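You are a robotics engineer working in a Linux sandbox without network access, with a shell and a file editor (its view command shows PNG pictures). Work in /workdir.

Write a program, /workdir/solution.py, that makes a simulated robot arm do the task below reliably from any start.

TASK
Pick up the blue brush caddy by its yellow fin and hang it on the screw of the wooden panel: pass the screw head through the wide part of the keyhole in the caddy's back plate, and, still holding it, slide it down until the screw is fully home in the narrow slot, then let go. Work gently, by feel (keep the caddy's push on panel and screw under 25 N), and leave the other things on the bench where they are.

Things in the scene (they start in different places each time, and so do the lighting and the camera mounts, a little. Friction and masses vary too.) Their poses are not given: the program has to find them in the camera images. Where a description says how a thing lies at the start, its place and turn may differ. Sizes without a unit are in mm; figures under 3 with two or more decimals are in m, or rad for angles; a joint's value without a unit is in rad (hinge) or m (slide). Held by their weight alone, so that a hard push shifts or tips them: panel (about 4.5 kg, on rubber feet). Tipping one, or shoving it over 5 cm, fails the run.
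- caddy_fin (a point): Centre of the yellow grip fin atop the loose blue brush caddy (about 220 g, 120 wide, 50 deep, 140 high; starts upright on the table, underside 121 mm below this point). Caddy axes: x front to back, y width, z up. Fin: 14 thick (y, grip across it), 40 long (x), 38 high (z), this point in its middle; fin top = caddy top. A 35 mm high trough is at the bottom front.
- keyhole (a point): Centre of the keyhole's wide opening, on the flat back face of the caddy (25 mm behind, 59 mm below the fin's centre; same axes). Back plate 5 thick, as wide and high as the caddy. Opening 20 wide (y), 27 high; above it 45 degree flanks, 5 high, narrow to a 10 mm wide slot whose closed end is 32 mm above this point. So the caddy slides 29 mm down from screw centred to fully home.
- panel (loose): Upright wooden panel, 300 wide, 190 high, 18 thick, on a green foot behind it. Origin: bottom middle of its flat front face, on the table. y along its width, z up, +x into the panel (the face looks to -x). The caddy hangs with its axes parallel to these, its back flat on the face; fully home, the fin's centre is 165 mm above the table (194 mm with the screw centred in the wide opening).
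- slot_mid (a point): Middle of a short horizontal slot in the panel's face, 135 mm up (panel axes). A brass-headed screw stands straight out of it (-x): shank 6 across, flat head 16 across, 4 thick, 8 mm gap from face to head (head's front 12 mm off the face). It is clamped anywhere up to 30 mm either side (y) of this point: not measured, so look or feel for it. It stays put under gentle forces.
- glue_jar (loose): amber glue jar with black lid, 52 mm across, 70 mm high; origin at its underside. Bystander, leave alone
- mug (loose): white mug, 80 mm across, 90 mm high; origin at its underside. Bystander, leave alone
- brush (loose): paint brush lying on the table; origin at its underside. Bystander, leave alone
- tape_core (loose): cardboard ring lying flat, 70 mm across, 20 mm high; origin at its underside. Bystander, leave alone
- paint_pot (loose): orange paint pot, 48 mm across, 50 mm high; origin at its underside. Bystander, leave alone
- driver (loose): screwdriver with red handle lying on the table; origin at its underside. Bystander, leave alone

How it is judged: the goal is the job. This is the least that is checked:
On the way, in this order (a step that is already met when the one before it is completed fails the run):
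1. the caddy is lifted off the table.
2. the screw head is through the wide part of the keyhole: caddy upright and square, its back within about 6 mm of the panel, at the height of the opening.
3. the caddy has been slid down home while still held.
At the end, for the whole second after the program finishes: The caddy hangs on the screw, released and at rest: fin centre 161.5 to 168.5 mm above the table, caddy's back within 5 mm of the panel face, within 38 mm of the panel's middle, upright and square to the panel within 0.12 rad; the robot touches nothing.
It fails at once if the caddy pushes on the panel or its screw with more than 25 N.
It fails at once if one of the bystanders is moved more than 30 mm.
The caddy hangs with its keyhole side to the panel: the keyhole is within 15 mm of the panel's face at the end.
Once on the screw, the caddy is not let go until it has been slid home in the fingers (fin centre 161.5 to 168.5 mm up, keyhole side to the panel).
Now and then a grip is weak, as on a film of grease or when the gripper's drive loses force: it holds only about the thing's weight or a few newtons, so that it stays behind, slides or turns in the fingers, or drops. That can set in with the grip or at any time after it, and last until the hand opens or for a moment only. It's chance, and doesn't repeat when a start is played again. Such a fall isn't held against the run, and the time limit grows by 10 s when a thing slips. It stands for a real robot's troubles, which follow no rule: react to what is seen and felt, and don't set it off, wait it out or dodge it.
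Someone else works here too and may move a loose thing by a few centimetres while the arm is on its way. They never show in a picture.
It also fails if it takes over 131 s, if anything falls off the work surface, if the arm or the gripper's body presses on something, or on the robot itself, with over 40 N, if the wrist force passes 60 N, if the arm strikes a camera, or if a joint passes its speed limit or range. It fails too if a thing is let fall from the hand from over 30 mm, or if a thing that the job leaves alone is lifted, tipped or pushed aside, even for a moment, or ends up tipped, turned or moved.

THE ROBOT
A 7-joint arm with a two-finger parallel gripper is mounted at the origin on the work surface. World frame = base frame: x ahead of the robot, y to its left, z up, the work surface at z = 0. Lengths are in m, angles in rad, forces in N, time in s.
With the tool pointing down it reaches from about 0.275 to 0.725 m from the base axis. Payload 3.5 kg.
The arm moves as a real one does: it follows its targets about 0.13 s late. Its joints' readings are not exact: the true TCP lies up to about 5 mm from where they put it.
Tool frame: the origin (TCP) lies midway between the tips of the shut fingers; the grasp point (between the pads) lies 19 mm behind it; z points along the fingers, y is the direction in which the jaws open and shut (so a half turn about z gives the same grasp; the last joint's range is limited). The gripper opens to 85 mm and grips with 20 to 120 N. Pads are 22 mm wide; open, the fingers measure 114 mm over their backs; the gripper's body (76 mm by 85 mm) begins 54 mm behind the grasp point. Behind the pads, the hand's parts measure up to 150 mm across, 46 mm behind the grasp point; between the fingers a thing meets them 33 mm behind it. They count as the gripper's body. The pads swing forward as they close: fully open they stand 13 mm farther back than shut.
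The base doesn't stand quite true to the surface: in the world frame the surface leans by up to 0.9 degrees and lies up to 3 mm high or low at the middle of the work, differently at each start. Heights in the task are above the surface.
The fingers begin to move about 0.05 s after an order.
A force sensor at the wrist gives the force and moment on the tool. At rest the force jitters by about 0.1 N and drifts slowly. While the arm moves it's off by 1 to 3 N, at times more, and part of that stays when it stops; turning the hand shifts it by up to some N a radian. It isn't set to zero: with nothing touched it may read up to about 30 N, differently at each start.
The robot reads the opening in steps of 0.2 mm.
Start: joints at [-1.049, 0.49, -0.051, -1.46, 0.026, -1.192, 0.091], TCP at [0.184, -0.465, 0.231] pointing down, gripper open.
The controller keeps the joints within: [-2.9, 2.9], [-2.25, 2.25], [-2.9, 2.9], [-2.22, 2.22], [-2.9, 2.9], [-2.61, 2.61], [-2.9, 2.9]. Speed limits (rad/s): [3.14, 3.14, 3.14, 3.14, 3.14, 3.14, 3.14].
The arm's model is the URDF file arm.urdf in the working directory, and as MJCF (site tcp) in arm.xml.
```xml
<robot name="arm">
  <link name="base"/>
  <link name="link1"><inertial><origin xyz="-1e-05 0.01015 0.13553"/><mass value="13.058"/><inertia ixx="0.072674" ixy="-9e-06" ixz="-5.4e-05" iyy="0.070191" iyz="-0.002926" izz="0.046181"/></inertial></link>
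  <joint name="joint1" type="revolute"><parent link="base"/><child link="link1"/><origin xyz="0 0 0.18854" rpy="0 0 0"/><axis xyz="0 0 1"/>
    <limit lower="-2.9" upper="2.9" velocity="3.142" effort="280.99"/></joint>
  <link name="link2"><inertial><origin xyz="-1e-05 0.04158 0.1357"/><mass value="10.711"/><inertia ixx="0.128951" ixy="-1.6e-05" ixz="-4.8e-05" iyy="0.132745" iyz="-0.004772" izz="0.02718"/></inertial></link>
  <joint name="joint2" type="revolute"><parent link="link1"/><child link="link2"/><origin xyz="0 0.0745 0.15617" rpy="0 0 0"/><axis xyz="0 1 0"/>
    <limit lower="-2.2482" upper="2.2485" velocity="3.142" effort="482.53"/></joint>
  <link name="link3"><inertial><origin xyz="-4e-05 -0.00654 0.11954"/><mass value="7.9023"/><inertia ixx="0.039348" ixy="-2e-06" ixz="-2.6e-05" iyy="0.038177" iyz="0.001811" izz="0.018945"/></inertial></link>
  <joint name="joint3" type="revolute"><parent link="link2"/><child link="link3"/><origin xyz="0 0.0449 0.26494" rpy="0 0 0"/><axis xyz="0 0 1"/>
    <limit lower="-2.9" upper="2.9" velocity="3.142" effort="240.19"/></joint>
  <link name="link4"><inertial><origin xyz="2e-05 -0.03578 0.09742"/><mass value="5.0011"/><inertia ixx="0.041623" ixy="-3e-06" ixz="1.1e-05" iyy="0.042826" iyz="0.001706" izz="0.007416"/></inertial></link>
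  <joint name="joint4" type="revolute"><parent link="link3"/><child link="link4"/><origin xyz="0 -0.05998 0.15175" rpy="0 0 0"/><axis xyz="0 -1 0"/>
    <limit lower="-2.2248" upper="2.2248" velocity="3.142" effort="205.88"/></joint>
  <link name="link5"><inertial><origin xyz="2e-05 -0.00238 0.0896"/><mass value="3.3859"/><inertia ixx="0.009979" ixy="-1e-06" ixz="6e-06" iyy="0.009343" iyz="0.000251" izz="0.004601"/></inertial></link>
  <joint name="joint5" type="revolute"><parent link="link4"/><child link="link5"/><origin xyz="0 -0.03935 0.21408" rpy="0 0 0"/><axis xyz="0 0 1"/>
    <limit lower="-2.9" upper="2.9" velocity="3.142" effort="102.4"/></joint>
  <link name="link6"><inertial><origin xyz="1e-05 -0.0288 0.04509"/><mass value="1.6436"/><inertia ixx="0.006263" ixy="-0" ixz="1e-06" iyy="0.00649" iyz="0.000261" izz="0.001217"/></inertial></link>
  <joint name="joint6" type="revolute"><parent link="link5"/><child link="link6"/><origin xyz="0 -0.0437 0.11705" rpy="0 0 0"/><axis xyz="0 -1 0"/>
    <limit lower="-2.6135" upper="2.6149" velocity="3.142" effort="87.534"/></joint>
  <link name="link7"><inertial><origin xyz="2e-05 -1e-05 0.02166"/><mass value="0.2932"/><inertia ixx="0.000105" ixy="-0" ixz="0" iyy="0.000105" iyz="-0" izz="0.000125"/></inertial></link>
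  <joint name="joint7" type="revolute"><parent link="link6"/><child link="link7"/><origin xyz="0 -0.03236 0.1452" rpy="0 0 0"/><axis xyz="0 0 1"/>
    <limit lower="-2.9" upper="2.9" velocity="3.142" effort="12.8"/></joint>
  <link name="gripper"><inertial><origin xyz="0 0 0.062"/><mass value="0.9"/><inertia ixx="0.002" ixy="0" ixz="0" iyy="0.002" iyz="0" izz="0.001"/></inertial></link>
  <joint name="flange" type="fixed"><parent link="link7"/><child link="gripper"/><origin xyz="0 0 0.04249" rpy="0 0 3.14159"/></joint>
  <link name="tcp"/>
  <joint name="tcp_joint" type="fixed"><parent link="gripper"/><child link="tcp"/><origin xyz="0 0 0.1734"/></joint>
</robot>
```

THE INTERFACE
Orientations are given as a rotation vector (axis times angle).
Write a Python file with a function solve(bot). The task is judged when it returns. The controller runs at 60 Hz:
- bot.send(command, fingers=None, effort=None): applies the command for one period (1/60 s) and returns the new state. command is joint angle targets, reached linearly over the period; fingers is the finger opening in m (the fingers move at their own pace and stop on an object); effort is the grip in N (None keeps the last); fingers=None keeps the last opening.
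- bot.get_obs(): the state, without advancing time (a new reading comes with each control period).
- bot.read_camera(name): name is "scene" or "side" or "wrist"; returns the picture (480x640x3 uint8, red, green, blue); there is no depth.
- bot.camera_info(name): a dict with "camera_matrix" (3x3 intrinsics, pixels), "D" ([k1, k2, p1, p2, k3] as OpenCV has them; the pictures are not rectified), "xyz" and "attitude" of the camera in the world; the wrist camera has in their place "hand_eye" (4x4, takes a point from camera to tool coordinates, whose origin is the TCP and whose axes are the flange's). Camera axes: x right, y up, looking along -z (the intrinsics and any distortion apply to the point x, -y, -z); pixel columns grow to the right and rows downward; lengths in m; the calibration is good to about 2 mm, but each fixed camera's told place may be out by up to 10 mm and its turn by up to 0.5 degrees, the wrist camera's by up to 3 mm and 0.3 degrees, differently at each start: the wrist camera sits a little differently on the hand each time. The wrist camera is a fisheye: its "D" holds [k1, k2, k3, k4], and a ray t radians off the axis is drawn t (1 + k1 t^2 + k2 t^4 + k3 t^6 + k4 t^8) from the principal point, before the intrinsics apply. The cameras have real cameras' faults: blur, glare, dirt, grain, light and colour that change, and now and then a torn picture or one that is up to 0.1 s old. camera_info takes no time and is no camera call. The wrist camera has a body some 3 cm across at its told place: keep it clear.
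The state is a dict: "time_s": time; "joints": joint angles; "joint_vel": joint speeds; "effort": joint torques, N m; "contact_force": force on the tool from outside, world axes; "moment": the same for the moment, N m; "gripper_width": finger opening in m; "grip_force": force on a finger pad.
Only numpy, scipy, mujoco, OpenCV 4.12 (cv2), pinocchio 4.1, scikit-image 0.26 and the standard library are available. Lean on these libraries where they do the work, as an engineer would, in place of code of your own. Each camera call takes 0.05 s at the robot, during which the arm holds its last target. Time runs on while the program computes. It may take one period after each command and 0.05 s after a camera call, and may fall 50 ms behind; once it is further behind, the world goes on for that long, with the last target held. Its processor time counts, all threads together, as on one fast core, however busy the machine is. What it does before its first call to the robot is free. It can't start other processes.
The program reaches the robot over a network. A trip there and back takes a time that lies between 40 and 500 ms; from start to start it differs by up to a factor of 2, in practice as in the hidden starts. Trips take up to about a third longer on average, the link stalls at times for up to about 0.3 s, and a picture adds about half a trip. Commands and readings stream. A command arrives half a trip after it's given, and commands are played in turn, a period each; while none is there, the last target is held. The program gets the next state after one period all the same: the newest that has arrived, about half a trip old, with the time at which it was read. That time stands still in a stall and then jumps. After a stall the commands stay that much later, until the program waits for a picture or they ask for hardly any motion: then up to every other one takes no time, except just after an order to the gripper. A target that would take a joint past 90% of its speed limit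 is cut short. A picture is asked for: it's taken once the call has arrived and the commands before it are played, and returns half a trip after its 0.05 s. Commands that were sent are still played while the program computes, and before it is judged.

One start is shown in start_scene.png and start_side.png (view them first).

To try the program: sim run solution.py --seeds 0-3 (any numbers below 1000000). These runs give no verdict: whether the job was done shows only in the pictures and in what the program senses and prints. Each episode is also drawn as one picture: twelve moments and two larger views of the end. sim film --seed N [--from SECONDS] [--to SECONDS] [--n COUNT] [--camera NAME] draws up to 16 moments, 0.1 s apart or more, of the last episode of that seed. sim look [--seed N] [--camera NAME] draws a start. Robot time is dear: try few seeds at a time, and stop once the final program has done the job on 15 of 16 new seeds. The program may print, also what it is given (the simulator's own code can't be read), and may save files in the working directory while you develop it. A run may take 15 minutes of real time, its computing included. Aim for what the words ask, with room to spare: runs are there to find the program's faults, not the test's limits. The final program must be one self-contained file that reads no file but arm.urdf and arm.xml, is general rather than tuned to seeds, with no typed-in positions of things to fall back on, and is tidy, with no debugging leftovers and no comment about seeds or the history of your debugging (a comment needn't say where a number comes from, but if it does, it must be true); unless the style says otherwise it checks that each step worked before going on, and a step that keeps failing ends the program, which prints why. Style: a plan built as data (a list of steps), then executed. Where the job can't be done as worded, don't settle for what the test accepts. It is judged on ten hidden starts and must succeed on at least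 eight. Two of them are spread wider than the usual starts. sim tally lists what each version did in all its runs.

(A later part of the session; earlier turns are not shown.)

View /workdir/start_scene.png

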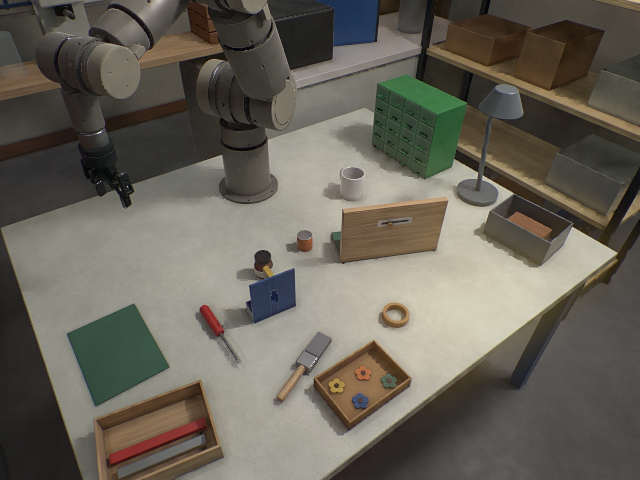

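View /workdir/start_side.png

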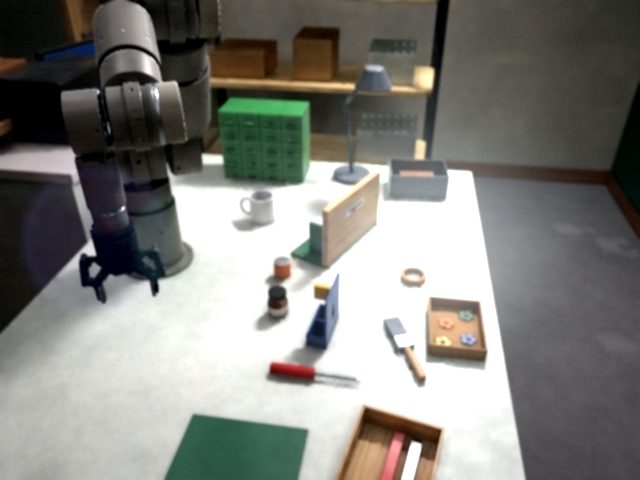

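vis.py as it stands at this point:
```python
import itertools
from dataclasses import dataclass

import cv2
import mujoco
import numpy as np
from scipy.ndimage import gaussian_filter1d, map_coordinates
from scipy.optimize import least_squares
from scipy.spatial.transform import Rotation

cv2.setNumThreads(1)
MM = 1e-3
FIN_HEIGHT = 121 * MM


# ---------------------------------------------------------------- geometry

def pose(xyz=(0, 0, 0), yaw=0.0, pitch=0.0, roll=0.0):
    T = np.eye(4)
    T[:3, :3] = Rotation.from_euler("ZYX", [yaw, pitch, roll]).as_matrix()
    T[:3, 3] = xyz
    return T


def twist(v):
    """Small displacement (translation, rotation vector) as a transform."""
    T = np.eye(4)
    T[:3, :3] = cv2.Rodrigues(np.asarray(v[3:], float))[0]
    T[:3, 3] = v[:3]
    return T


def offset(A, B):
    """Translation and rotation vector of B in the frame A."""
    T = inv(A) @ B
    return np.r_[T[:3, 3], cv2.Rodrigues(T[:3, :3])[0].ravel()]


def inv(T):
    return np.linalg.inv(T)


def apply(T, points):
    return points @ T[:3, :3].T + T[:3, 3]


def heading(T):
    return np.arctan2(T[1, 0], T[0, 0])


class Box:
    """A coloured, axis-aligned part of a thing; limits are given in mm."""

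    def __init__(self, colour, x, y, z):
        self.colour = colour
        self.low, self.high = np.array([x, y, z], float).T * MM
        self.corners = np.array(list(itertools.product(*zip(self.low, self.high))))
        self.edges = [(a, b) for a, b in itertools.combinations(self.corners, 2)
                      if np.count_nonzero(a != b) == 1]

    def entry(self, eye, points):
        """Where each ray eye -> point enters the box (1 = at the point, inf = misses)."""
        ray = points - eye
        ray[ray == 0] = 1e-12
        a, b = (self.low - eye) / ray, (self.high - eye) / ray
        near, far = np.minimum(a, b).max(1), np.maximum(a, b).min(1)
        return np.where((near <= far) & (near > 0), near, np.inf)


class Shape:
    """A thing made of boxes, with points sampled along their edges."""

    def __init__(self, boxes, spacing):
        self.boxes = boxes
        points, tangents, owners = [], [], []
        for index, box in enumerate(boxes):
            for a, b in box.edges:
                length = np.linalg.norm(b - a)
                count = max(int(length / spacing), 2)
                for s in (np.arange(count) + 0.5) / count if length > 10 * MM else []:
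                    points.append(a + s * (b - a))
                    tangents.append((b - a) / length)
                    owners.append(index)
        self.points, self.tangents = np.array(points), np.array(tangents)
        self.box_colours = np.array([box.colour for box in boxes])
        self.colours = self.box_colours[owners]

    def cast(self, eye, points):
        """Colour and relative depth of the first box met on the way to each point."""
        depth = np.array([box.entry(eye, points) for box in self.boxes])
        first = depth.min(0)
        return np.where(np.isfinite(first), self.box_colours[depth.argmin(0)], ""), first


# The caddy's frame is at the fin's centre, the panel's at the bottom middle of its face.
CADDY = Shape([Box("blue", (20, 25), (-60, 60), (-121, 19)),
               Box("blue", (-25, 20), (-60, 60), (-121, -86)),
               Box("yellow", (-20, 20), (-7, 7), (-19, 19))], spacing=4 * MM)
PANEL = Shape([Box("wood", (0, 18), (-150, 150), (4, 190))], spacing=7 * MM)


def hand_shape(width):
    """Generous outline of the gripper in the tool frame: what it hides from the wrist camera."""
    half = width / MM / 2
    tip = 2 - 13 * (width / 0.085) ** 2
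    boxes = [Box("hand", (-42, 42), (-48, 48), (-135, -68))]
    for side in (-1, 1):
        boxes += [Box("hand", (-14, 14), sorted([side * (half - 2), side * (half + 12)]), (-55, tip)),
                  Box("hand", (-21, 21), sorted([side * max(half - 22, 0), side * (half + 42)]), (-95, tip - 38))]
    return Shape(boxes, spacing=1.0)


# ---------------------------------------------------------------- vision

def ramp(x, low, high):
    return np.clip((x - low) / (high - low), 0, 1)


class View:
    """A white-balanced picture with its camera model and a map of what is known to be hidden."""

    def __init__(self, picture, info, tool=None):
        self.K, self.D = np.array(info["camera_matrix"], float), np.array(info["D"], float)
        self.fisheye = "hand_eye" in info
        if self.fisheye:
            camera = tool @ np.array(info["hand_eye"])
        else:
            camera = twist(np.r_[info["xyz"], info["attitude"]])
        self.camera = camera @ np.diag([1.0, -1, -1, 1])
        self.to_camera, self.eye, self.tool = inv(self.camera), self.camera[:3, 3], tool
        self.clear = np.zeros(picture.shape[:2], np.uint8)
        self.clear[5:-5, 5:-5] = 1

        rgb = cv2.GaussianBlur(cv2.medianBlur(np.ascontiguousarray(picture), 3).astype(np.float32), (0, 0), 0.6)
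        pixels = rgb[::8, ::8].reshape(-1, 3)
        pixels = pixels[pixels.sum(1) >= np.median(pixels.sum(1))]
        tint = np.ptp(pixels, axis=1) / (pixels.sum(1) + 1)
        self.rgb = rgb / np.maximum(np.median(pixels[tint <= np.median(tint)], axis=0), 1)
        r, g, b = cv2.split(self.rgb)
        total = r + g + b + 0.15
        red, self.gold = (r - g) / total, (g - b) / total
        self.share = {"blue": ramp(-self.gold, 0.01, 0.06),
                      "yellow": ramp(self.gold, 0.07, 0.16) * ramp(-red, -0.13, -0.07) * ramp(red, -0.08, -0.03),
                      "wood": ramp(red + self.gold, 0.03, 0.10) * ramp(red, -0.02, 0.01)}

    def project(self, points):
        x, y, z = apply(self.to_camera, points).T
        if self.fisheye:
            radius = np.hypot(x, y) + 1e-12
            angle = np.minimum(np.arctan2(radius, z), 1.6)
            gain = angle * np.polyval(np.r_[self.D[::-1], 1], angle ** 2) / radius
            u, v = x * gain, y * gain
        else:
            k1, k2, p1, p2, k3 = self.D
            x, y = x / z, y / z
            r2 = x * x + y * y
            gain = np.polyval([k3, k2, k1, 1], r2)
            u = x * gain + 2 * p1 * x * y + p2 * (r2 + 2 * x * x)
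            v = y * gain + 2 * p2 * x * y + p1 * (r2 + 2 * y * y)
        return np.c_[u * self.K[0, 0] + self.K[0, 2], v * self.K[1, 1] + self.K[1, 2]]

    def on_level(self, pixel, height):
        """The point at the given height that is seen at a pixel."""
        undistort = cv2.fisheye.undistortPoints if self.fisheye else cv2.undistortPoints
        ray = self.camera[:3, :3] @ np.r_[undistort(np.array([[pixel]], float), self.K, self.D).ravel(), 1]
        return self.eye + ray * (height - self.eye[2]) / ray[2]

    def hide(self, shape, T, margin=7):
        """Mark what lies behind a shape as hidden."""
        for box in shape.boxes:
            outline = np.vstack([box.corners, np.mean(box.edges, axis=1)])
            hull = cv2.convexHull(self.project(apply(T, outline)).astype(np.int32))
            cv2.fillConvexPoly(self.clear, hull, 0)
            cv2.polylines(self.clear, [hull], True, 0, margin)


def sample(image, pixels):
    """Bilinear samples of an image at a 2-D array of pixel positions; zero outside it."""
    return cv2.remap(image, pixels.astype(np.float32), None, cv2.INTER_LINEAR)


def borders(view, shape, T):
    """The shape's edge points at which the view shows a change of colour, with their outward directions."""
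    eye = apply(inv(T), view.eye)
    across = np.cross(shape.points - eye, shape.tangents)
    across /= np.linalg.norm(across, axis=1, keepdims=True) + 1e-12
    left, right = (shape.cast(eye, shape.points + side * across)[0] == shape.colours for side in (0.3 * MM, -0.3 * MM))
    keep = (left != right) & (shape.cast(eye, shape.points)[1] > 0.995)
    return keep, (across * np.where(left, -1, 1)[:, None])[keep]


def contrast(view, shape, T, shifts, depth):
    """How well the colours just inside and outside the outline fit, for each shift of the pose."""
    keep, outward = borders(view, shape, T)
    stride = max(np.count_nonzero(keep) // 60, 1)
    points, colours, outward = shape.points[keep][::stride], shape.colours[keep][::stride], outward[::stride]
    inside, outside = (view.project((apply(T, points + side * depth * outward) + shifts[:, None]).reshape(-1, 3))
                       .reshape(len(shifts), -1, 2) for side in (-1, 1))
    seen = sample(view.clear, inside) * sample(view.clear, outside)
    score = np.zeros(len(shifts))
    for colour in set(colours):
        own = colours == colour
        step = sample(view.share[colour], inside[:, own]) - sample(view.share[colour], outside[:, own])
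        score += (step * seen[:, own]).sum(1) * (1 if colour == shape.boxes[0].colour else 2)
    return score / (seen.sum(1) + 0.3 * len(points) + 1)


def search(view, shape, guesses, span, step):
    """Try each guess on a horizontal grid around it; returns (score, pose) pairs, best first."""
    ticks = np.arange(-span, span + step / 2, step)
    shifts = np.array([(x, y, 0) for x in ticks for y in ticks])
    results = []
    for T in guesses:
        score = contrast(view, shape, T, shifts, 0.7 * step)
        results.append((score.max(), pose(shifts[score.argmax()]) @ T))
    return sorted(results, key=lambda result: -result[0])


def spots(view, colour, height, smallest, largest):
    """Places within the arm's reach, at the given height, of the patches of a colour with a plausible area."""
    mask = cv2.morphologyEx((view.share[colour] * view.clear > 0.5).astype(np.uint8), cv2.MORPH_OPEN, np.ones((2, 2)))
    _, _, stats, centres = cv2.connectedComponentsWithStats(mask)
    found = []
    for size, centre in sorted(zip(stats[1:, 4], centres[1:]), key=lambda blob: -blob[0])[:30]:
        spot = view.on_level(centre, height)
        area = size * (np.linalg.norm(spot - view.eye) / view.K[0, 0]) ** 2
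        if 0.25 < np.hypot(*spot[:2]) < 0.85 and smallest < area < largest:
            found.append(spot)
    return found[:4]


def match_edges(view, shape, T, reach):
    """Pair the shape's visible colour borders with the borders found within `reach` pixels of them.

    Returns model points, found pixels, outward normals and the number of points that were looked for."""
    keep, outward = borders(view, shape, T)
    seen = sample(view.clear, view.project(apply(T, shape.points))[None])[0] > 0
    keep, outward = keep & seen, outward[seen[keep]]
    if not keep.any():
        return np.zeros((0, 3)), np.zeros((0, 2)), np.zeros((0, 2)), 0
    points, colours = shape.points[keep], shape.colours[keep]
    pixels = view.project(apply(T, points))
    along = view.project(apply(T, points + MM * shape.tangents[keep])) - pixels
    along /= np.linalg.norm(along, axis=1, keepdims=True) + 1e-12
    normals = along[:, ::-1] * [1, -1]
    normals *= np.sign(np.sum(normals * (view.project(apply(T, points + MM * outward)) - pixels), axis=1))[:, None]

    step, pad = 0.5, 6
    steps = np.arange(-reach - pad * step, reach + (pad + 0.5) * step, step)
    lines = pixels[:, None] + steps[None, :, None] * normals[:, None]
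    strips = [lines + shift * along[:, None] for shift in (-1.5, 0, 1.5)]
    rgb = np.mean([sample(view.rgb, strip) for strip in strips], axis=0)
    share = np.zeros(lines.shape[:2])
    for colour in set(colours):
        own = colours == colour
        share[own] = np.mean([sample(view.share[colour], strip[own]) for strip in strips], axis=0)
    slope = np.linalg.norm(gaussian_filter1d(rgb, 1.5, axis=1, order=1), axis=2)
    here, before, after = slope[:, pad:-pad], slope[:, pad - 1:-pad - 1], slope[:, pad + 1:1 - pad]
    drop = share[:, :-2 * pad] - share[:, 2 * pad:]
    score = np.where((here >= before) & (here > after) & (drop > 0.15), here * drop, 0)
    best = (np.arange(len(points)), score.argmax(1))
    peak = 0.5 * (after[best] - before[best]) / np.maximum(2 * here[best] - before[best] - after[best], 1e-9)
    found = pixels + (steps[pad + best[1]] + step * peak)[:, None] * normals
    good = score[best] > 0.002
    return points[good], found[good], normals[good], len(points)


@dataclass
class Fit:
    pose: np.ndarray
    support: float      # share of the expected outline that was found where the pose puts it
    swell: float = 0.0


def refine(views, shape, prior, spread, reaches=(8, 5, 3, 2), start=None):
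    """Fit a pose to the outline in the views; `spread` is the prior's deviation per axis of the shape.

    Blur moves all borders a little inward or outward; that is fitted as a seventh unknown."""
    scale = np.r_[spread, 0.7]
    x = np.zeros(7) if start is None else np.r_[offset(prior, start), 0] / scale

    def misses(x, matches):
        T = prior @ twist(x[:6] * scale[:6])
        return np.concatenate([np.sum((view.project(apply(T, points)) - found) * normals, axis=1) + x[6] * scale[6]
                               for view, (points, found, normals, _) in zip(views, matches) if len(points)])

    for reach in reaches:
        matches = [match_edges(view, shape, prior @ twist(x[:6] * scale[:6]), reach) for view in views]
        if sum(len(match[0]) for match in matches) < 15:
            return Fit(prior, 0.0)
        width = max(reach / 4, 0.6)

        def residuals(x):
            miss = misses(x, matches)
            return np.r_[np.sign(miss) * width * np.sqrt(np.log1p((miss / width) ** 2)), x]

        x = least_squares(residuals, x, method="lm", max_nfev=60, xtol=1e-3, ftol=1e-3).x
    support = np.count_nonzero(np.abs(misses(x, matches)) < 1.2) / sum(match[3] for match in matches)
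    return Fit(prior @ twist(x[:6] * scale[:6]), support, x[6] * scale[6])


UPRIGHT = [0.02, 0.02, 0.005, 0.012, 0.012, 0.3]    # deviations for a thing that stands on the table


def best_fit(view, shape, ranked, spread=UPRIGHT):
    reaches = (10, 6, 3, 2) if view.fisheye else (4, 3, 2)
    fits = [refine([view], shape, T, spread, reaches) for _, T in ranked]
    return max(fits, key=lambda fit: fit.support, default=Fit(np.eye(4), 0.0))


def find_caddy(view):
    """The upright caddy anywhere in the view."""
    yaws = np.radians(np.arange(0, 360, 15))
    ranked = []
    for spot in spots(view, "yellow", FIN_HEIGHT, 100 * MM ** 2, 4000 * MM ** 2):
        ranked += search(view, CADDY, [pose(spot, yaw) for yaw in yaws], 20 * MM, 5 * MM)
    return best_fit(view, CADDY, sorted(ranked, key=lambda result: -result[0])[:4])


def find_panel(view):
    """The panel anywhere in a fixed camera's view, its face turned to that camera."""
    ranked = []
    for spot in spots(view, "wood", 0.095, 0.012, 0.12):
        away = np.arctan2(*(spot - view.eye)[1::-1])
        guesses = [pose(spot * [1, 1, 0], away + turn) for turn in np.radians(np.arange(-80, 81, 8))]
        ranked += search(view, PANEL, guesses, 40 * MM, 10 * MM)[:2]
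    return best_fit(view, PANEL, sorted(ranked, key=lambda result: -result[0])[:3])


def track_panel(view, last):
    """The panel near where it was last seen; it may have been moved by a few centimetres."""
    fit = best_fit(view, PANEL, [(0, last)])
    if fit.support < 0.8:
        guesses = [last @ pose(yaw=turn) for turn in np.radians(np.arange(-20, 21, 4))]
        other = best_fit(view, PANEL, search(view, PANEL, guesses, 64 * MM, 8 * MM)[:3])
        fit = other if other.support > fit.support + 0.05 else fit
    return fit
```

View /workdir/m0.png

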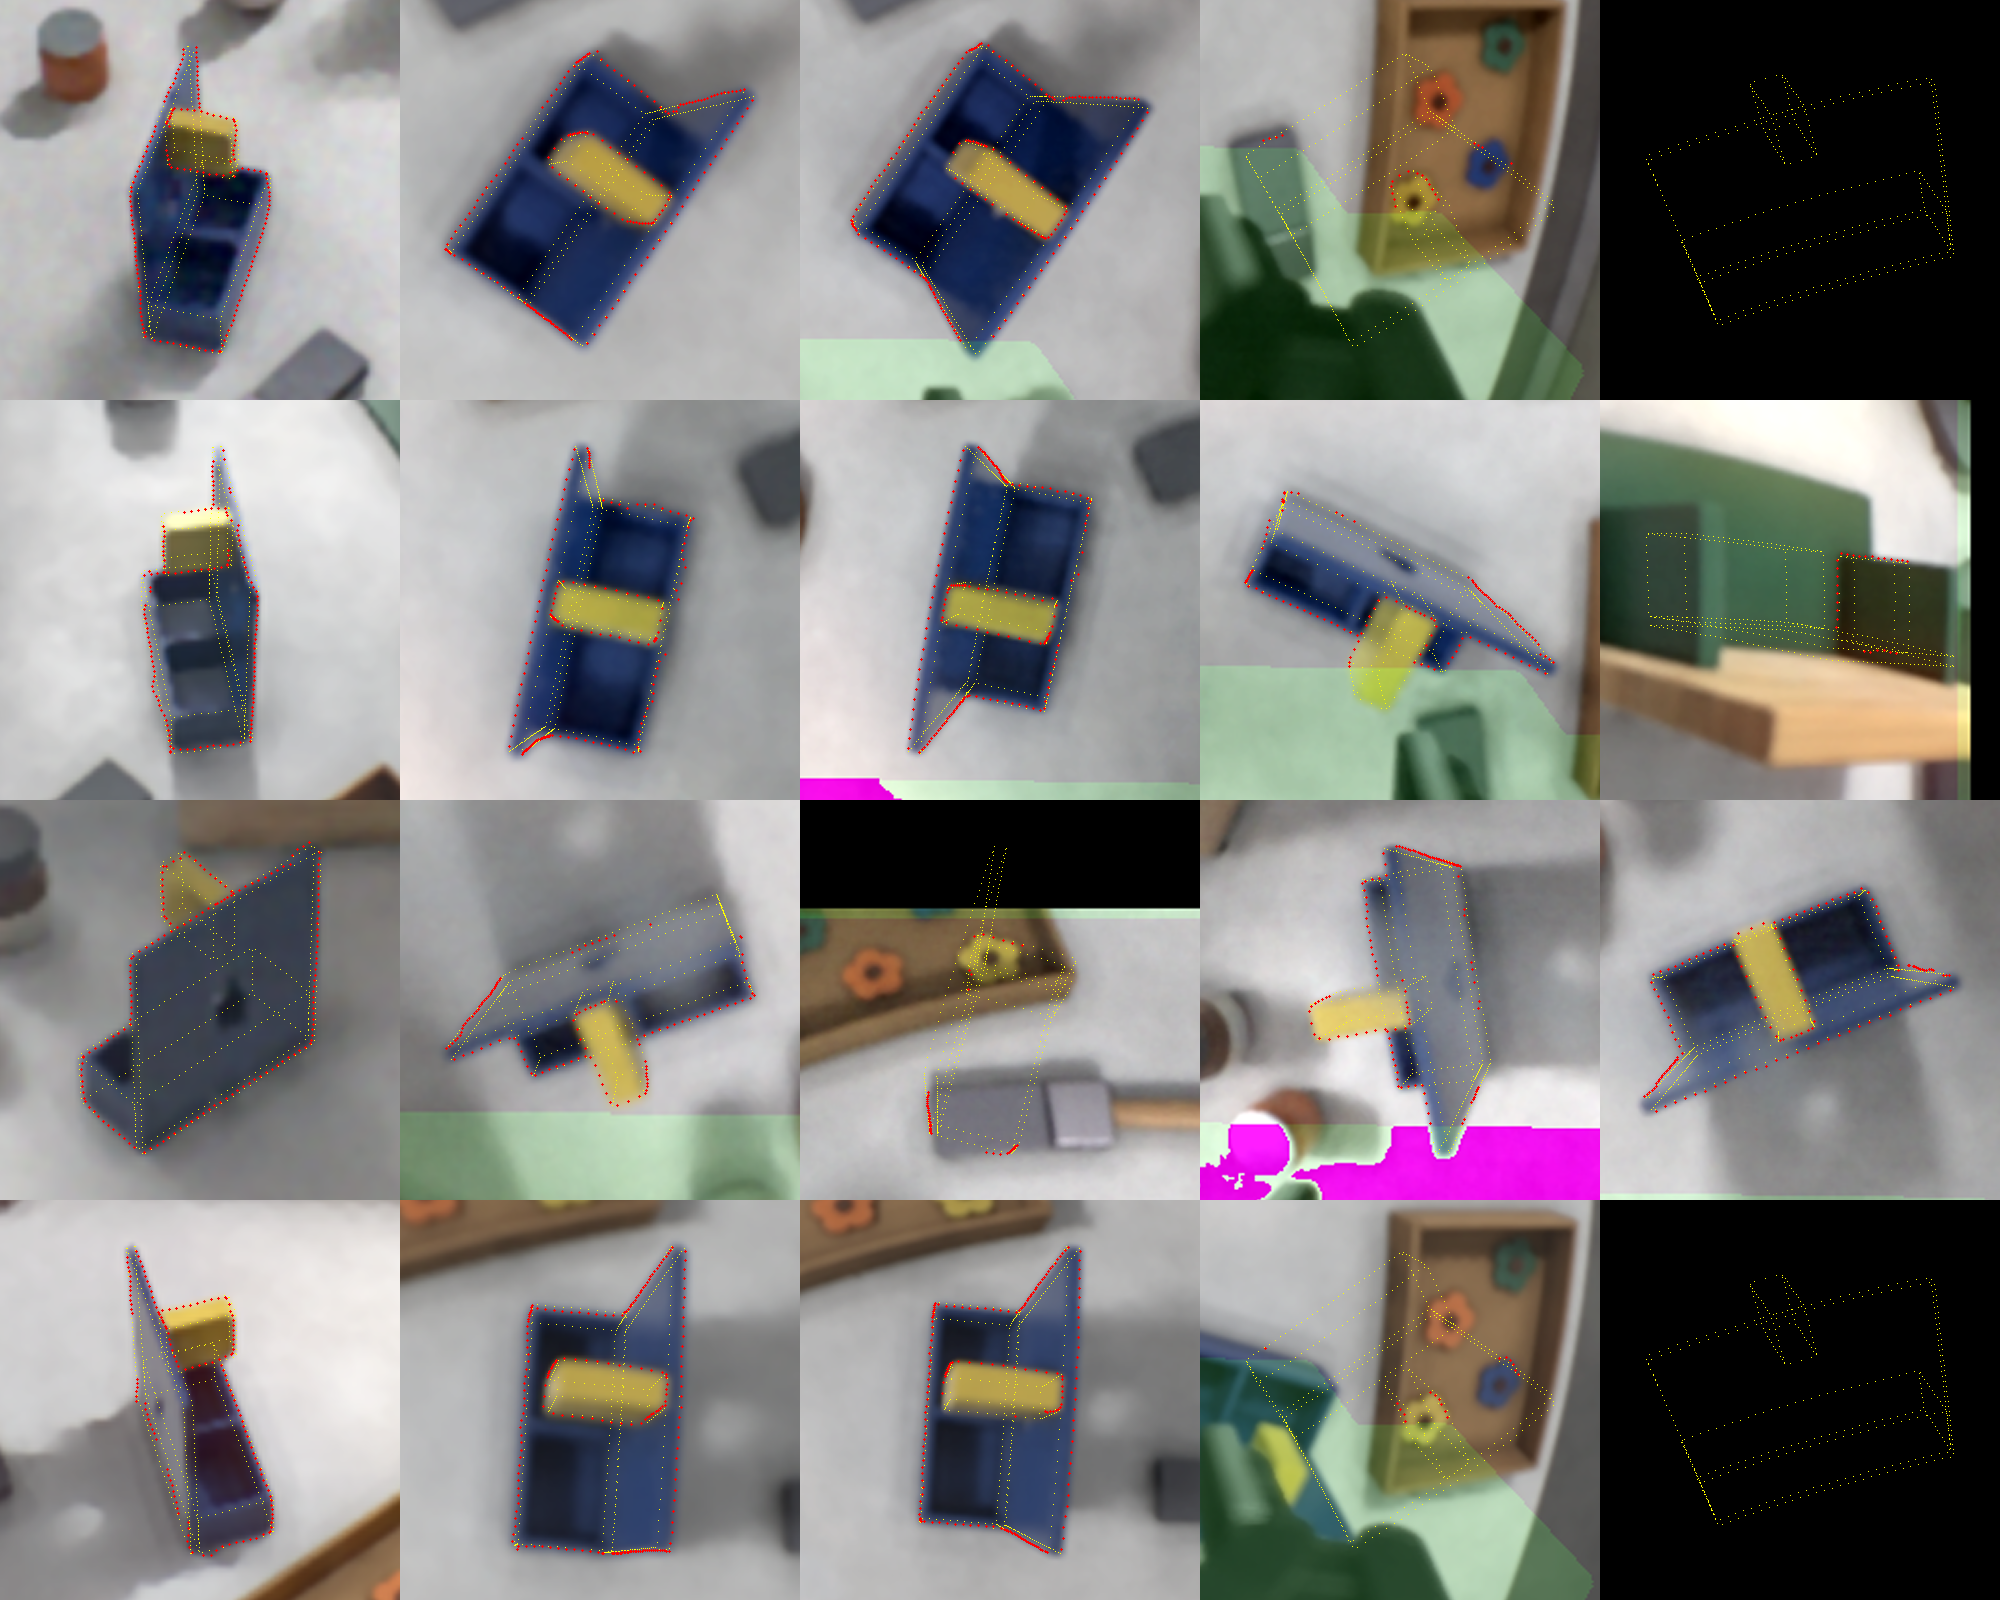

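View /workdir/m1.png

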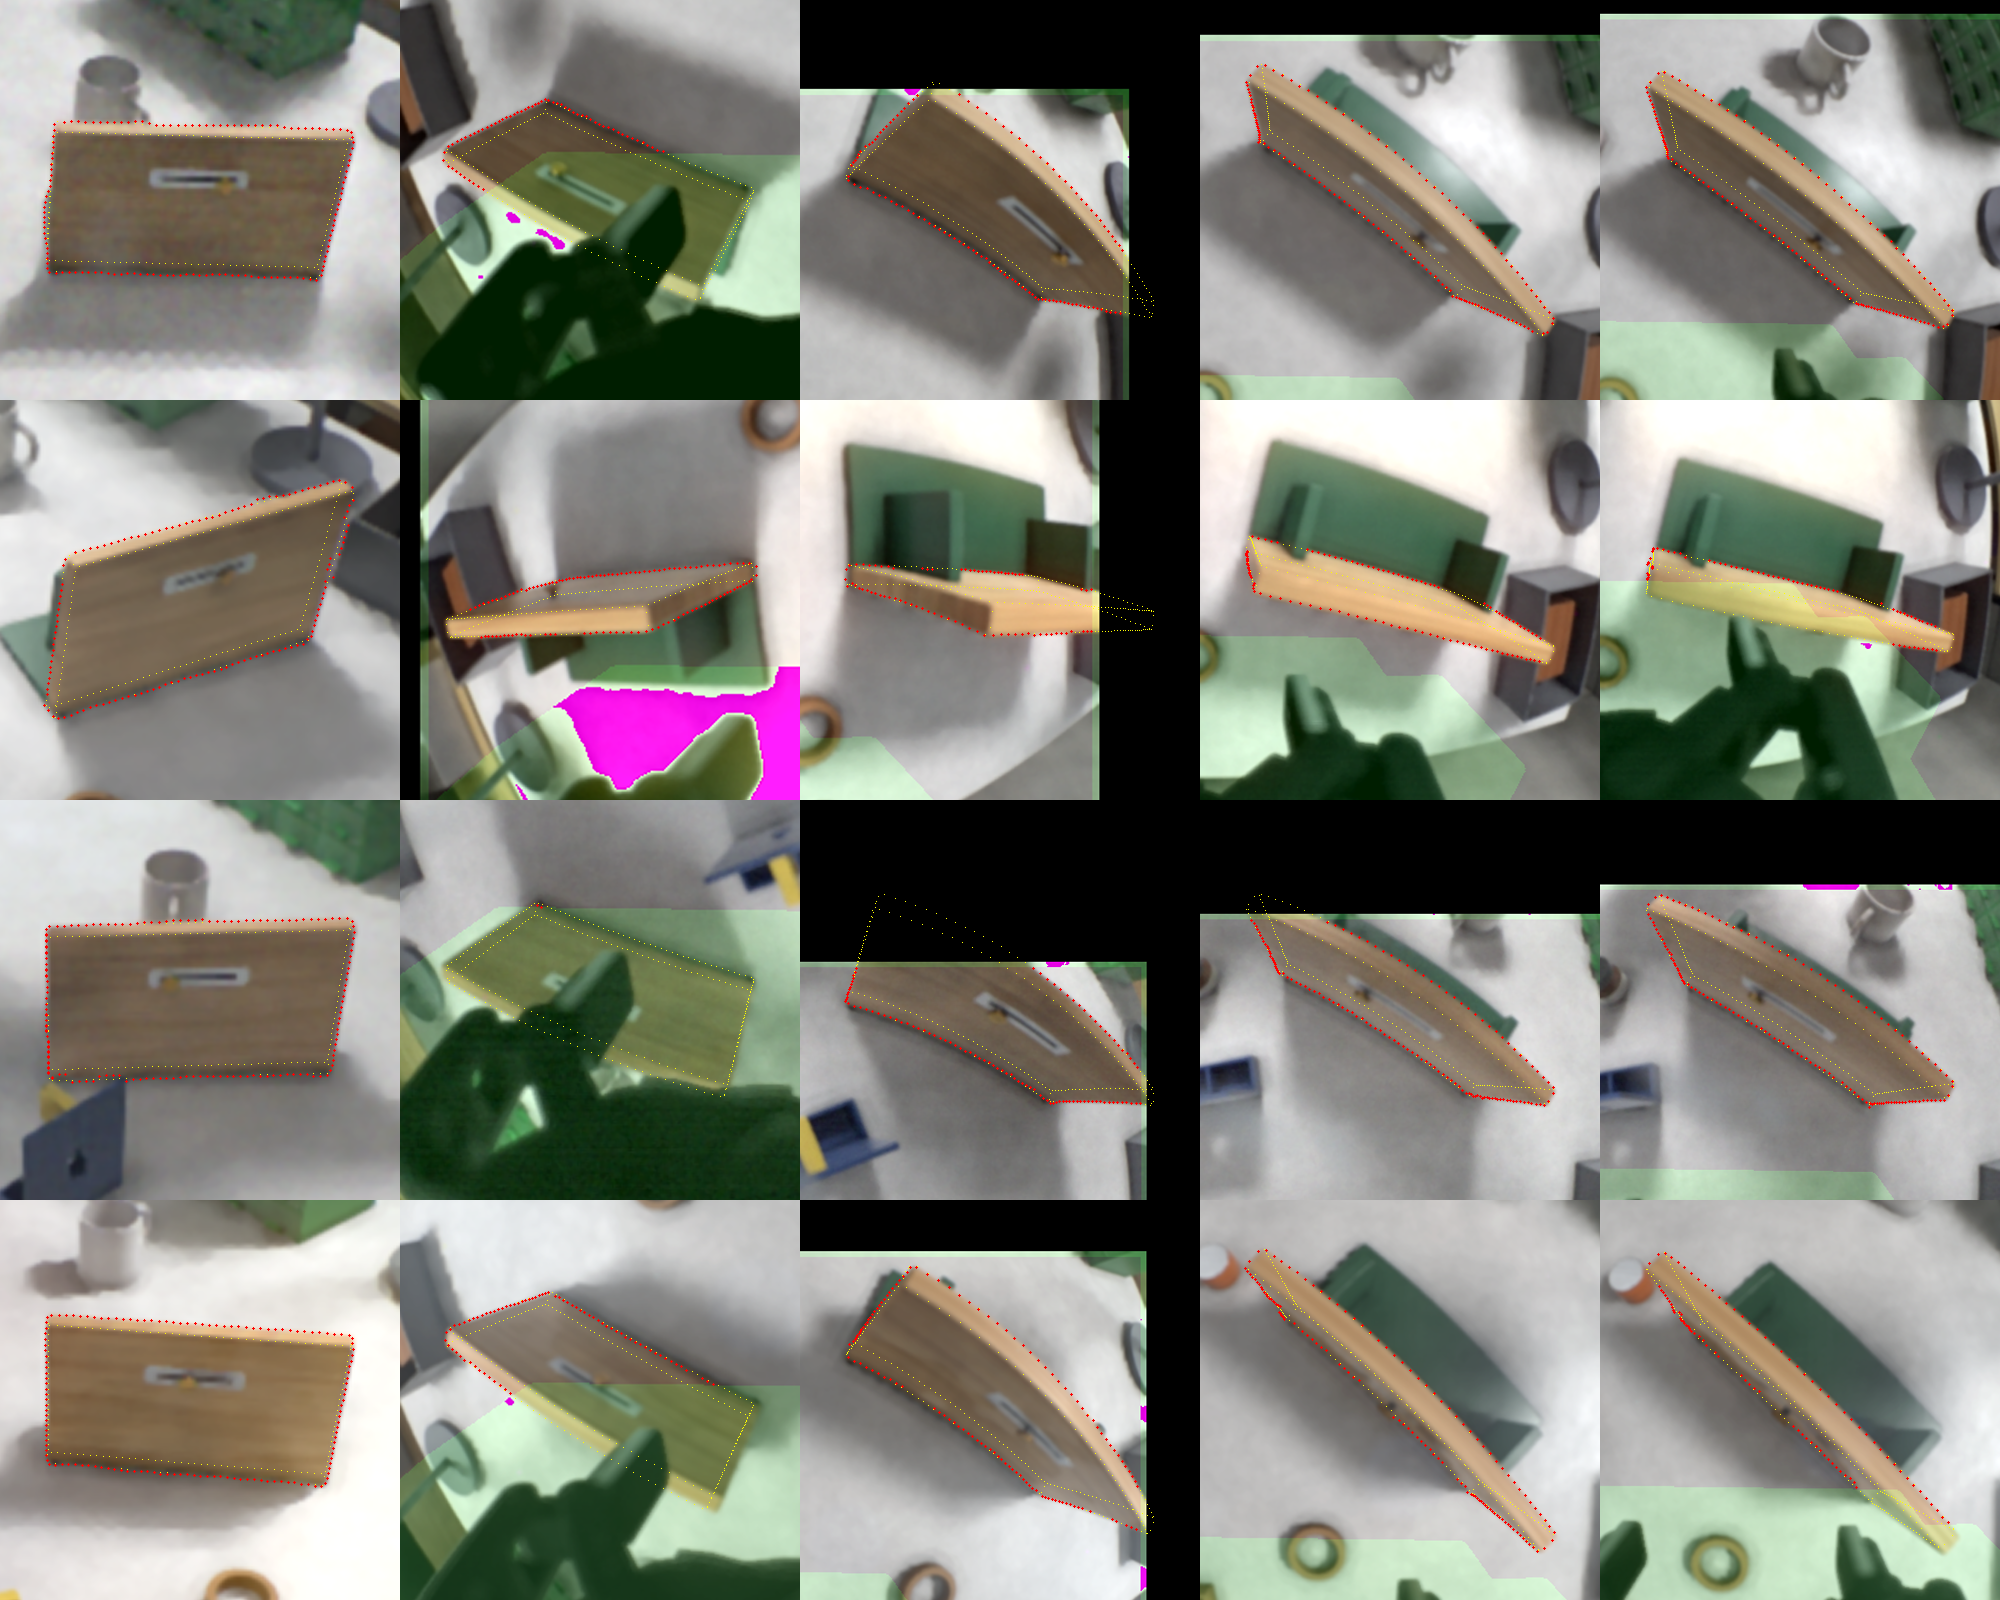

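```bash
cd /workdir; python - <<'E'
s=open('vis.py').read()
a=s.index('def hand_shape'); b=s.index('# ---------------------------------------------------------------- vision')
s=s[:a]+'''def hand_shape(width):
    """Rough outline of the gripper in the tool frame: what it hides from the wrist camera."""
    half = width / MM / 2
    tip = -13 * (width / 0.085) ** 2
    boxes = [Box("hand", (-30, 30), (-42, 42), (-135, -95))]
    for side in (-1, 1):
        boxes += [Box("hand", (-11, 11), sorted([side * half, side * (half + 9)]), (tip - 45, tip)),
                  Box("hand", (-15, 15), sorted([side * max(half - 8, 0), side * (half + 34)]), (-95, tip - 45))]
    return Shape(boxes, spacing=1.0)


'''+s[b:]
s+='''

def screw_profile(view, panel):
    """How brass-like the view is at each place along the slot; returns places (panel y) and scores."""
    ys = np.arange(-46, 46.1, 0.25) * MM
    zs = SCREW_HEIGHT + np.arange(-14, 14.1, 1.0) * MM
    grid = np.stack(np.broadcast_arrays(-10 * MM, ys[None], zs[:, None]), axis=-1)
    pixels = view.project(apply(panel, grid.reshape(-1, 3))).reshape(len(zs), len(ys), 2)
    gold = sample(view.gold, pixels)
    excess = np.maximum(gold - np.median(gold, axis=1, keepdims=True), 0)
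    excess = np.minimum(excess, np.percentile(excess, 97))
    disc = np.hypot(*np.meshgrid(np.arange(-8, 8.1, 0.25), np.arange(-8, 8.1, 1.0))) <= 8
    score = cv2.filter2D(excess, -1, disc / disc.sum(), borderType=cv2.BORDER_CONSTANT)[10:-10].max(0)
    inside = np.abs(ys) <= 34 * MM
    return ys[inside], score[inside]
'''
s=s.replace("FIN_HEIGHT = 121 * MM\n","FIN_HEIGHT = 121 * MM\nSCREW_HEIGHT = 135 * MM\n")
open('vis.py','w').write(s)
E
cat > mot.py <<'E'


# ---------------------------------------------------------------- arm

DT = 1 / 60
JOINT_LIMITS = np.array([2.9, 2.25, 2.9, 2.22, 2.9, 2.61, 2.9])
MODEL = mujoco.MjModel.from_xml_path("arm.xml")
DATA = mujoco.MjData(MODEL)


class Failed(Exception):
    """A step did not have the effect it should."""


def forward(q):
    DATA.qpos[:] = q
    mujoco.mj_kinematics(MODEL, DATA)
    T = np.eye(4)
    T[:3, :3], T[:3, 3] = DATA.site("tcp").xmat.reshape(3, 3), DATA.site("tcp").xpos
    return T


def inverse(T, q, swivel):
    """Joints near q that put the tool at T with joint 3 at `swivel`, and their distance from a singularity.

    The distance is the Jacobian's smallest singular value, or zero if the pose is out of reach."""
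    q, J = q.copy(), np.zeros((7, 7))
    J[6, 2] = 1
    for _ in range(40):
        now = forward(q)
        mujoco.mj_comPos(MODEL, DATA)
        mujoco.mj_jacSite(MODEL, DATA, J[:3], J[3:6], MODEL.site("tcp").id)
        error = np.r_[T[:3, 3] - now[:3, 3], cv2.Rodrigues(T[:3, :3] @ now[:3, :3].T)[0].ravel(), swivel - q[2]]
        if np.abs(error).max() < 2e-5:
            return q, np.linalg.svd(J, compute_uv=False)[-1]
        step = np.linalg.solve(J.T @ J + 1e-5 * np.eye(7), J.T @ error)
        q += step * min(1, 0.3 / np.abs(step).max())
    return q, 0.0


def posture(poses, near=None):
    """Elbow-up joints for the first pose from which the others can be reached too, and their cost."""
    best = (None, np.inf)
    bearing = np.arctan2(poses[0][1, 3], poses[0][0, 3])
    for swivel in np.linspace(-1, 1, 9):
        q = np.array([bearing - 0.5 * swivel, 0.7, swivel, -1.4, -0.7 * swivel, -1.1, 0])
        q[6] = wrap(heading(forward(q)) - heading(poses[0]))
        q, _ = inverse(poses[0], q, swivel)
        q[6] = wrap(q[6])
        solutions = [inverse(T, q, swivel) for T in poses]
        freedom = min(distance for _, distance in solutions)
        if freedom > 0.03 and all(np.all(np.abs(joints) < JOINT_LIMITS - 0.1) for joints, _ in solutions):
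            cost = swivel ** 2 + 30 * max(0.06 - freedom, 0)
            cost += 0 if near is None else 0.2 * abs(q[6] - near[6]) + abs(swivel - near[2])
            best = min(best, (q, cost), key=lambda option: option[1])
    return best


def smooth(duration):
    """Minimum-jerk progress from 0 to 1, one value per control period."""
    s = np.linspace(0, 1, max(int(duration / DT), 2) + 1)[1:]
    return s ** 3 * (10 - 15 * s + 6 * s * s)


class Arm:
    def __init__(self, bot):
        self.bot = bot
        self.state = bot.get_obs()
        self.q = np.array(self.state["joints"], float)
        self.forces = deque([np.array(self.state["contact_force"])], maxlen=12)

    @property
    def target(self):
        return forward(self.q)

    @property
    def tool(self):
        return forward(self.state["joints"])

    def force(self, samples=3):
        return np.mean(list(self.forces)[-samples:], axis=0)

    def send(self, q, **grip):
        self.q = q
        self.state = self.bot.send(q, **grip)
        self.forces.append(np.array(self.state["contact_force"]))

    def aim(self, T):
        q, freedom = inverse(T, self.q, self.q[2])
        if freedom == 0 or np.any(np.abs(q) > JOINT_LIMITS):
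            raise Failed("the pose is out of reach")
        self.send(q)

    def hold(self, seconds):
        for _ in range(int(seconds / DT)):
            self.send(self.q)

    def settle(self):
        """Wait until the readings show the arm at rest at its target."""
        calm = 0
        for _ in range(int(2.0 / DT)):
            self.send(self.q)
            there = np.abs(self.state["joints"] - self.q).max() < 0.004
            calm = calm + 1 if there and np.abs(self.state["joint_vel"]).max() < 0.015 else 0
            if calm >= 6:
                return

    def fingers(self, width, effort=None):
        """Order an opening and wait until the fingers have come to rest; returns the opening."""
        widths = deque(maxlen=10)
        before = self.state["gripper_width"]
        self.send(self.q, fingers=width, effort=effort)
        for _ in range(int(2.5 / DT)):
            stamp = self.state["time_s"]
            self.send(self.q)
            if self.state["time_s"] > stamp:
                widths.append(self.state["gripper_width"])
            started = abs(self.state["gripper_width"] - before) > 2 * MM or abs(before - width) < 2 * MM
            if started and len(widths) == widths.maxlen and np.ptp(widths) < 0.3 * MM:
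                break
        return self.state["gripper_width"]

    def move(self, T, q=None, speed=0.3, watch=None):
        """Move the tool in a straight line to T, ending in the posture q if one is given."""
        if q is None:
            q, freedom = inverse(T, self.q, self.q[2])
            if freedom == 0 or np.any(np.abs(q) > JOINT_LIMITS - 0.02):
                q = posture([T], self.q)[0]
            if q is None:
                raise Failed("the pose is out of reach")
        first, start = self.q, self.target
        distance, turn = np.linalg.norm(T[:3, 3] - start[:3, 3]), np.abs(q - first).max()
        tilts = [pose(yaw=-heading(end))[:3, :3] @ end[:3, :3] for end in (start, T)]
        tilt_change = cv2.Rodrigues(tilts[0].T @ tilts[1])[0]
        for s in smooth(max(distance / speed, turn / 1.1) + 0.35):
            blend = first + s * (q - first)
            between = pose(start[:3, 3] + s * (T[:3, 3] - start[:3, 3]), heading(forward(blend)))
            between[:3, :3] = between[:3, :3] @ tilts[0] @ cv2.Rodrigues(s * tilt_change)[0]
            joints, _ = inverse(between, self.q, blend[2])
            self.send(self.q + np.clip(joints - self.q, -2.5 * DT, 2.5 * DT))
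            if watch:
                watch()

    def look(self, camera="wrist"):
        if camera != "wrist":
            return View(self.bot.read_camera(camera), self.bot.camera_info(camera))
        self.settle()
        picture = self.bot.read_camera(camera)
        self.send(self.q)
        view = View(picture, self.bot.camera_info(camera), self.tool)
        view.hide(hand_shape(self.state["gripper_width"]), view.tool)
        return view
E
cat > task0.py <<'E'


def wrap(angle):
    return (angle + np.pi) % (2 * np.pi) - np.pi

def level(T):
    return pose(T[:3, 3], heading(T))

def grip_pose(lean):
    """The tool in the caddy's frame."""
    return pose((-24 * MM * lean, 0, 0), pitch=lean) @ pose((0, 0, -19 * MM), np.pi, roll=np.pi)

def at_screw(panel, screw, gap, rise=0.0):
    return panel @ pose((-25 * MM - gap, screw, 194 * MM + rise))

def feel(arm, d, dist, speed, thr, lead=2*MM):
    arm.settle(); arm.hold(.2); zero=arm.force(12); start=arm.target; p0=arm.tool[:3,3]; s=0
    for i in range(1500):
        got=(arm.tool[:3,3]-p0)@d
        s=max(s,min(s+speed*DT,dist,got+lead))
        arm.aim(pose(d*s)@start)
        if np.linalg.norm(arm.force()-zero)>thr or got>dist-.3*MM: break
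    arm.hold(1.0)
    print('feel',round(arm.state['time_s'],2),'got',round(got*1e3,1),'cmd',round(s*1e3,1),'then',round((arm.tool[:3,3]-p0)@d*1e3,1),'F',(arm.force(10)-zero)@start[:3,:3])
    return got

def solve(bot):
    np.set_printoptions(precision=1,suppress=True)
    show=lambda T: np.r_[T[:3,3]*1e3,np.degrees(Rotation.from_matrix(T[:3,:3]).as_euler('ZYX'))]
    def say(n,f): print(n,round(arm.state['time_s'],1),show(f.pose),round(f.support,2),round(f.swell,2))
    arm=Arm(bot)
    v=arm.look('scene'); c=find_caddy(v); p=find_panel(v); say('caddy',c); say('panel',p)
    caddy,panel=level(c.pose),level(p.pose)
    ys,sc=screw_profile(v,p.pose); screw=ys[sc.argmax()]; print('screw',screw*1e3,sc.max())
    opts=[]
    for lean in (0,.08,.16,.24):
        G=grip_pose(lean)
        q,cost=posture([at_screw(panel,screw,g,r)@G for g,r in ((15*MM,70*MM),(45*MM,20*MM),(0,-.03))])
        opts.append((cost+5*lean,lean,q))
    cost,lean,q=min(opts,key=lambda o:o[0]); print('lean',lean,cost,q); G=grip_pose(lean)
    arm.move(pose((0,0,.04))@arm.target)
    arm.move(at_screw(panel,screw,15*MM,70*MM)@G,q)
    views=[]
    for g,r in ((15*MM,70*MM),(45*MM,20*MM)):
        if views: arm.move(at_screw(panel,screw,g,r)@G,speed=.1)
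        v=arm.look(); views.append(v); p=track_panel(v,panel); say('panel',p); panel=level(p.pose)
        ys,sc=screw_profile(v,p.pose); screw=ys[sc.argmax()]; print('screw',screw*1e3,sc.max())
    p=refine(views,PANEL,panel,UPRIGHT,(4,3,2)); say('both',p); panel=p.pose
    ys,sc=screw_profile(v,p.pose); screw=ys[sc.argmax()]; print('screw',screw*1e3,sc.max())
    qh=arm.q
    arm.move(at_screw(panel,screw,15*MM,70*MM)@G,speed=.15)
    hover=lambda h: caddy@pose((0,0,h))@G
    q,_=posture([hover(.13),hover(0)],arm.q); print(q)
    arm.move(hover(.13),q)
    v=arm.look(); c=find_caddy(v); say('caddy',c); caddy=level(c.pose)
    arm.move(hover(.06),speed=.15)
    v=arm.look(); c=refine([v],CADDY,caddy,UPRIGHT); say('caddy',c); caddy=level(c.pose)
    arm.send(arm.q,fingers=.055)
    arm.move(hover(.045),speed=.1)
    arm.move(hover(0),speed=.06); arm.settle()
    print('width',arm.fingers(0,80),arm.state['grip_force'])
    held=inv(G)
    def check():
        v=arm.look(); f=refine([v],CADDY,v.tool@held,[.004,.003,.004,.005,.05,.005]); 
        print('held',round(arm.state['time_s'],1),show(G@inv(v.tool)@f.pose),round(f.support,2),round(f.swell,2),arm.state['grip_force']); return v,inv(v.tool)@f.pose
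    v,held=check()
    arm.move(hover(.015),speed=.05); v,held=check()
    arm.move(hover(.085),speed=.1)
    loc=apply(inv(panel),caddy[:3,3]); 
    V=panel@pose((min(loc[0],-.11 if abs(loc[1])<.25 else -.07),loc[1],.206))@G
    arm.move(V,posture([V],qh)[0])
    T=at_screw(panel,screw,40*MM,10*MM)@inv(held)
    arm.move(T,inverse(T,qh,qh[2])[0],speed=.15)
    for g in (22*MM,20*MM):
        v,held=check(); v.hide(CADDY,v.tool@held)
        p=refine([v],PANEL,panel,[.01,.01,.002,.004,.004,.1]); say('panel',p); panel=p.pose
        arm.move(at_screw(panel,screw,g)@inv(held),speed=.05)
    arm.look('scene')
    got=feel(arm,panel[:3,0],26*MM,3*MM,4)
    check()
    if got>14*MM:
        arm.move(pose(-panel[:3,0]*(np.linalg.norm((arm.target-arm.tool)[:3,3])+1.2*MM))@arm.target)
        got=feel(arm,-panel[:3,2],38*MM,3*MM,5)
        check()
        if got>20*MM:
            arm.fingers(.05); arm.look()
            arm.move(pose((0,0,.07))@arm.target,speed=.08); arm.look(); arm.look('scene')
E
cat > rec.py <<'E'


import pickle, time as _time
_solve = solve
class _Rec:
    def __init__(s,b): s.b=b; s.log=[]; s.pics=[]; s.o=b.get_obs()
    def get_obs(s): return s.b.get_obs()
    def camera_info(s,n): return s.b.camera_info(n)
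    def send(s,q,**k):
        s.o=s.b.send(q,**k); s.log.append((np.array(q),s.o))
        if s.pics and 'o' not in s.pics[-1]: s.pics[-1]['o']=s.o
        return s.o
    def read_camera(s,n):
        im=s.b.read_camera(n); s.pics.append(dict(n=n,im=im,info=s.b.camera_info(n),i=len(s.log))); return im
def solve(bot):
    r=_Rec(bot); name=f'd/r_{int(_time.time()*1000)%10**9}_{int(abs(r.o["contact_force"][0])*1e4)}.pkl'; print(name)
    try: _solve(r)
    finally: pickle.dump((r.pics,r.log),open(name,'wb'))
E
sed -i 's/^from dataclasses import dataclass/from collections import deque\nfrom dataclasses import dataclass/' vis.py
cat vis.py mot.py task0.py rec.py > dev.py; python -c "
from dev import *
print(grip_pose(.2).round(3))"; sim run dev.py --seeds 2,5
```

```text
[[-0.98   0.    -0.199 -0.009]
 [ 0.     1.     0.     0.   ]
 [ 0.199  0.    -0.98  -0.019]
 [ 0.     0.     0.     1.   ]]
seed 2: ran (59.38 s, 0.53 s of it while the program computed)
  peaks (forces smoothed over 0.04 s; joint_speed as a share of its limit): {'wrist_N': 14.74, 'joint_speed': 0.57}; upsets: ['caddy was moved 19 mm at 13.1 s']
  printed:
    d/r_214539460_3329.pkl
    caddy 0.0 [ 668.3 -183.9  120.  -110.1    0.5    0.1] 0.85 -0.35
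    panel 0.0 [552.3 149.3  -3.1 135.4   0.6  -0.6] 1.0 0.08
    screw 6.25 0.08785418
    lean 0 0.0 [ 0.3  0.7  0.  -1.1 -0.  -1.4  1.1]
    panel 5.1 [555.6 138.5   3.3 134.7  -0.6  -0.1] 0.87 -0.57
    screw 7.25 0.033203032
    panel 7.3 [555.1 138.3   6.  134.5  -0.4  -0.1] 0.99 -0.02
    screw 6.25 0.06452423
    both 7.3 [554.5 138.4   5.3 134.4  -0.5  -0.2] 0.83 0.05
    screw 5.75 0.064803645
    [-0.2  1.1  0.  -0.4 -0.  -1.7 -1.4]
    caddy 11.9 [ 666.5 -198.9  117.6 -110.8    1.     0.4] 0.98 0.23
    caddy 14.1 [ 677.  -203.5  121.7 -111.     0.4    0.1] 0.29 0.23
    width 0.01314 79.78562951087952
    held 18.0 [ 0.6  0.  -3.1 -0.   0.8 -0.2] 0.97 -0.23 79.78687763214111
    held 19.9 [ 0.4  0.1 -2.9 -0.1  0.5 -0.1] 0.97 -0.21 78.75773906707764
    held 26.7 [ 1.2  0.1 -2.6 -0.   0.8 -0.1] 0.95 0.25 78.78003716468811
    panel 26.7 [557.4 141.4   3.9 135.8  -0.5  -0.3] 0.92 0.18
    held 28.6 [ 1.3  0.2 -2.6 -0.1  1.  -0.2] 0.92 0.1 78.77423286437988
    panel 28.6 [556.1 139.8   2.3 135.2  -0.4  -0.2] 0.87 0.16
    feel 38.85 got 19.4 cmd 21.2 then 19.9 F [ 7.  -0.6  1. ]
    held 39.7 [ 1.8 -0.  -3.8 -0.4  1.5 -0.1] 0.86 0.35 78.71810674667358
    feel 52.33 got 30.4 cmd 31.8 then 31.2 F [ -5.4   4.4 -16.4]
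    held 53.1 [ 1.5  0.1 -3.6  0.1  0.8 -0. ] 0.88 0.31 81.21047616004944
seed 5: ran (57.74 s, 0.72 s of it while the program computed)
  peaks (forces smoothed over 0.04 s; joint_speed as a share of its limit): {'wrist_N': 13.67, 'joint_speed': 0.55}
  printed:
    d/r_214539446_19045.pkl
    caddy 0.0 [ 591.9 -209.8  119.4 -139.7    0.3   -0. ] 0.94 -0.17
    panel 0.0 [526.7 189.7  -1.7 142.4   0.5   0.1] 0.97 0.07
    screw -25.25 0.105816275
    lean 0 0.0 [ 0.4  0.7  0.  -1.  -0.  -1.4  1.1]
    panel 5.3 [532.4 191.6   3.  141.2  -1.   -0.4] 0.95 -0.45
    screw -26.5 0.0691041
    panel 7.2 [532.6 191.6   3.1 141.2  -0.8  -0.4] 0.95 -0.3
    screw -26.25 0.10906149
    both 7.2 [532.6 191.6   2.9 141.2  -0.9  -0.4] 0.94 -0.46
    screw -26.25 0.10981836
    [-0.3  0.8  0.  -0.9 -0.  -1.4 -1. ]
    caddy 11.4 [ 591.7 -207.5  115.6 -140.3    0.7    0. ] 0.92 0.08
    caddy 13.6 [ 591.8 -207.6  116.5 -140.5    0.8   -0.2] 0.93 0.03
    width 0.01314 79.14777517318726
    held 17.2 [-0.2 -0.  -0.5 -0.   0.6 -0.1] 0.9 0.18 79.12621736526489
    held 18.9 [-0.6  0.1 -0.1 -0.   0.3 -0.1] 0.92 0.05 78.23469400405884
    held 25.4 [-0.2  0.4  0.5 -0.1  0.6 -0.3] 0.75 0.27 78.21102619171143
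    panel 25.4 [532.2 191.3   2.3 141.   -1.   -0.4] 0.79 -0.51
    held 27.2 [ 0.3  0.3 -0.8 -0.1  0.9 -0.3] 0.85 0.39 78.20752501487732
    panel 27.2 [531.4 190.6   1.4 140.7  -1.   -0.4] 0.87 -0.38
    feel 37.19 got 20.2 cmd 22.2 then 20.8 F [ 6.5 -1.   0.3]
    held 37.9 [-0.9  0.7  1.  -0.   1.2 -0.5] 0.8 -0.19 78.25289368629456
    feel 51.1 got 30.8 cmd 32.8 then 31.4 F [ -2.9   3.1 -15. ]
    held 51.6 [-0.1  0.4 -0.3  0.2  0.8 -0.3] 0.79 0.14 80.35138607025146
seed 2 drawn, picture: /workdir/pics/film_7_2.png
seed 5 drawn, picture: /workdir/pics/film_7_5.png
2 run
```

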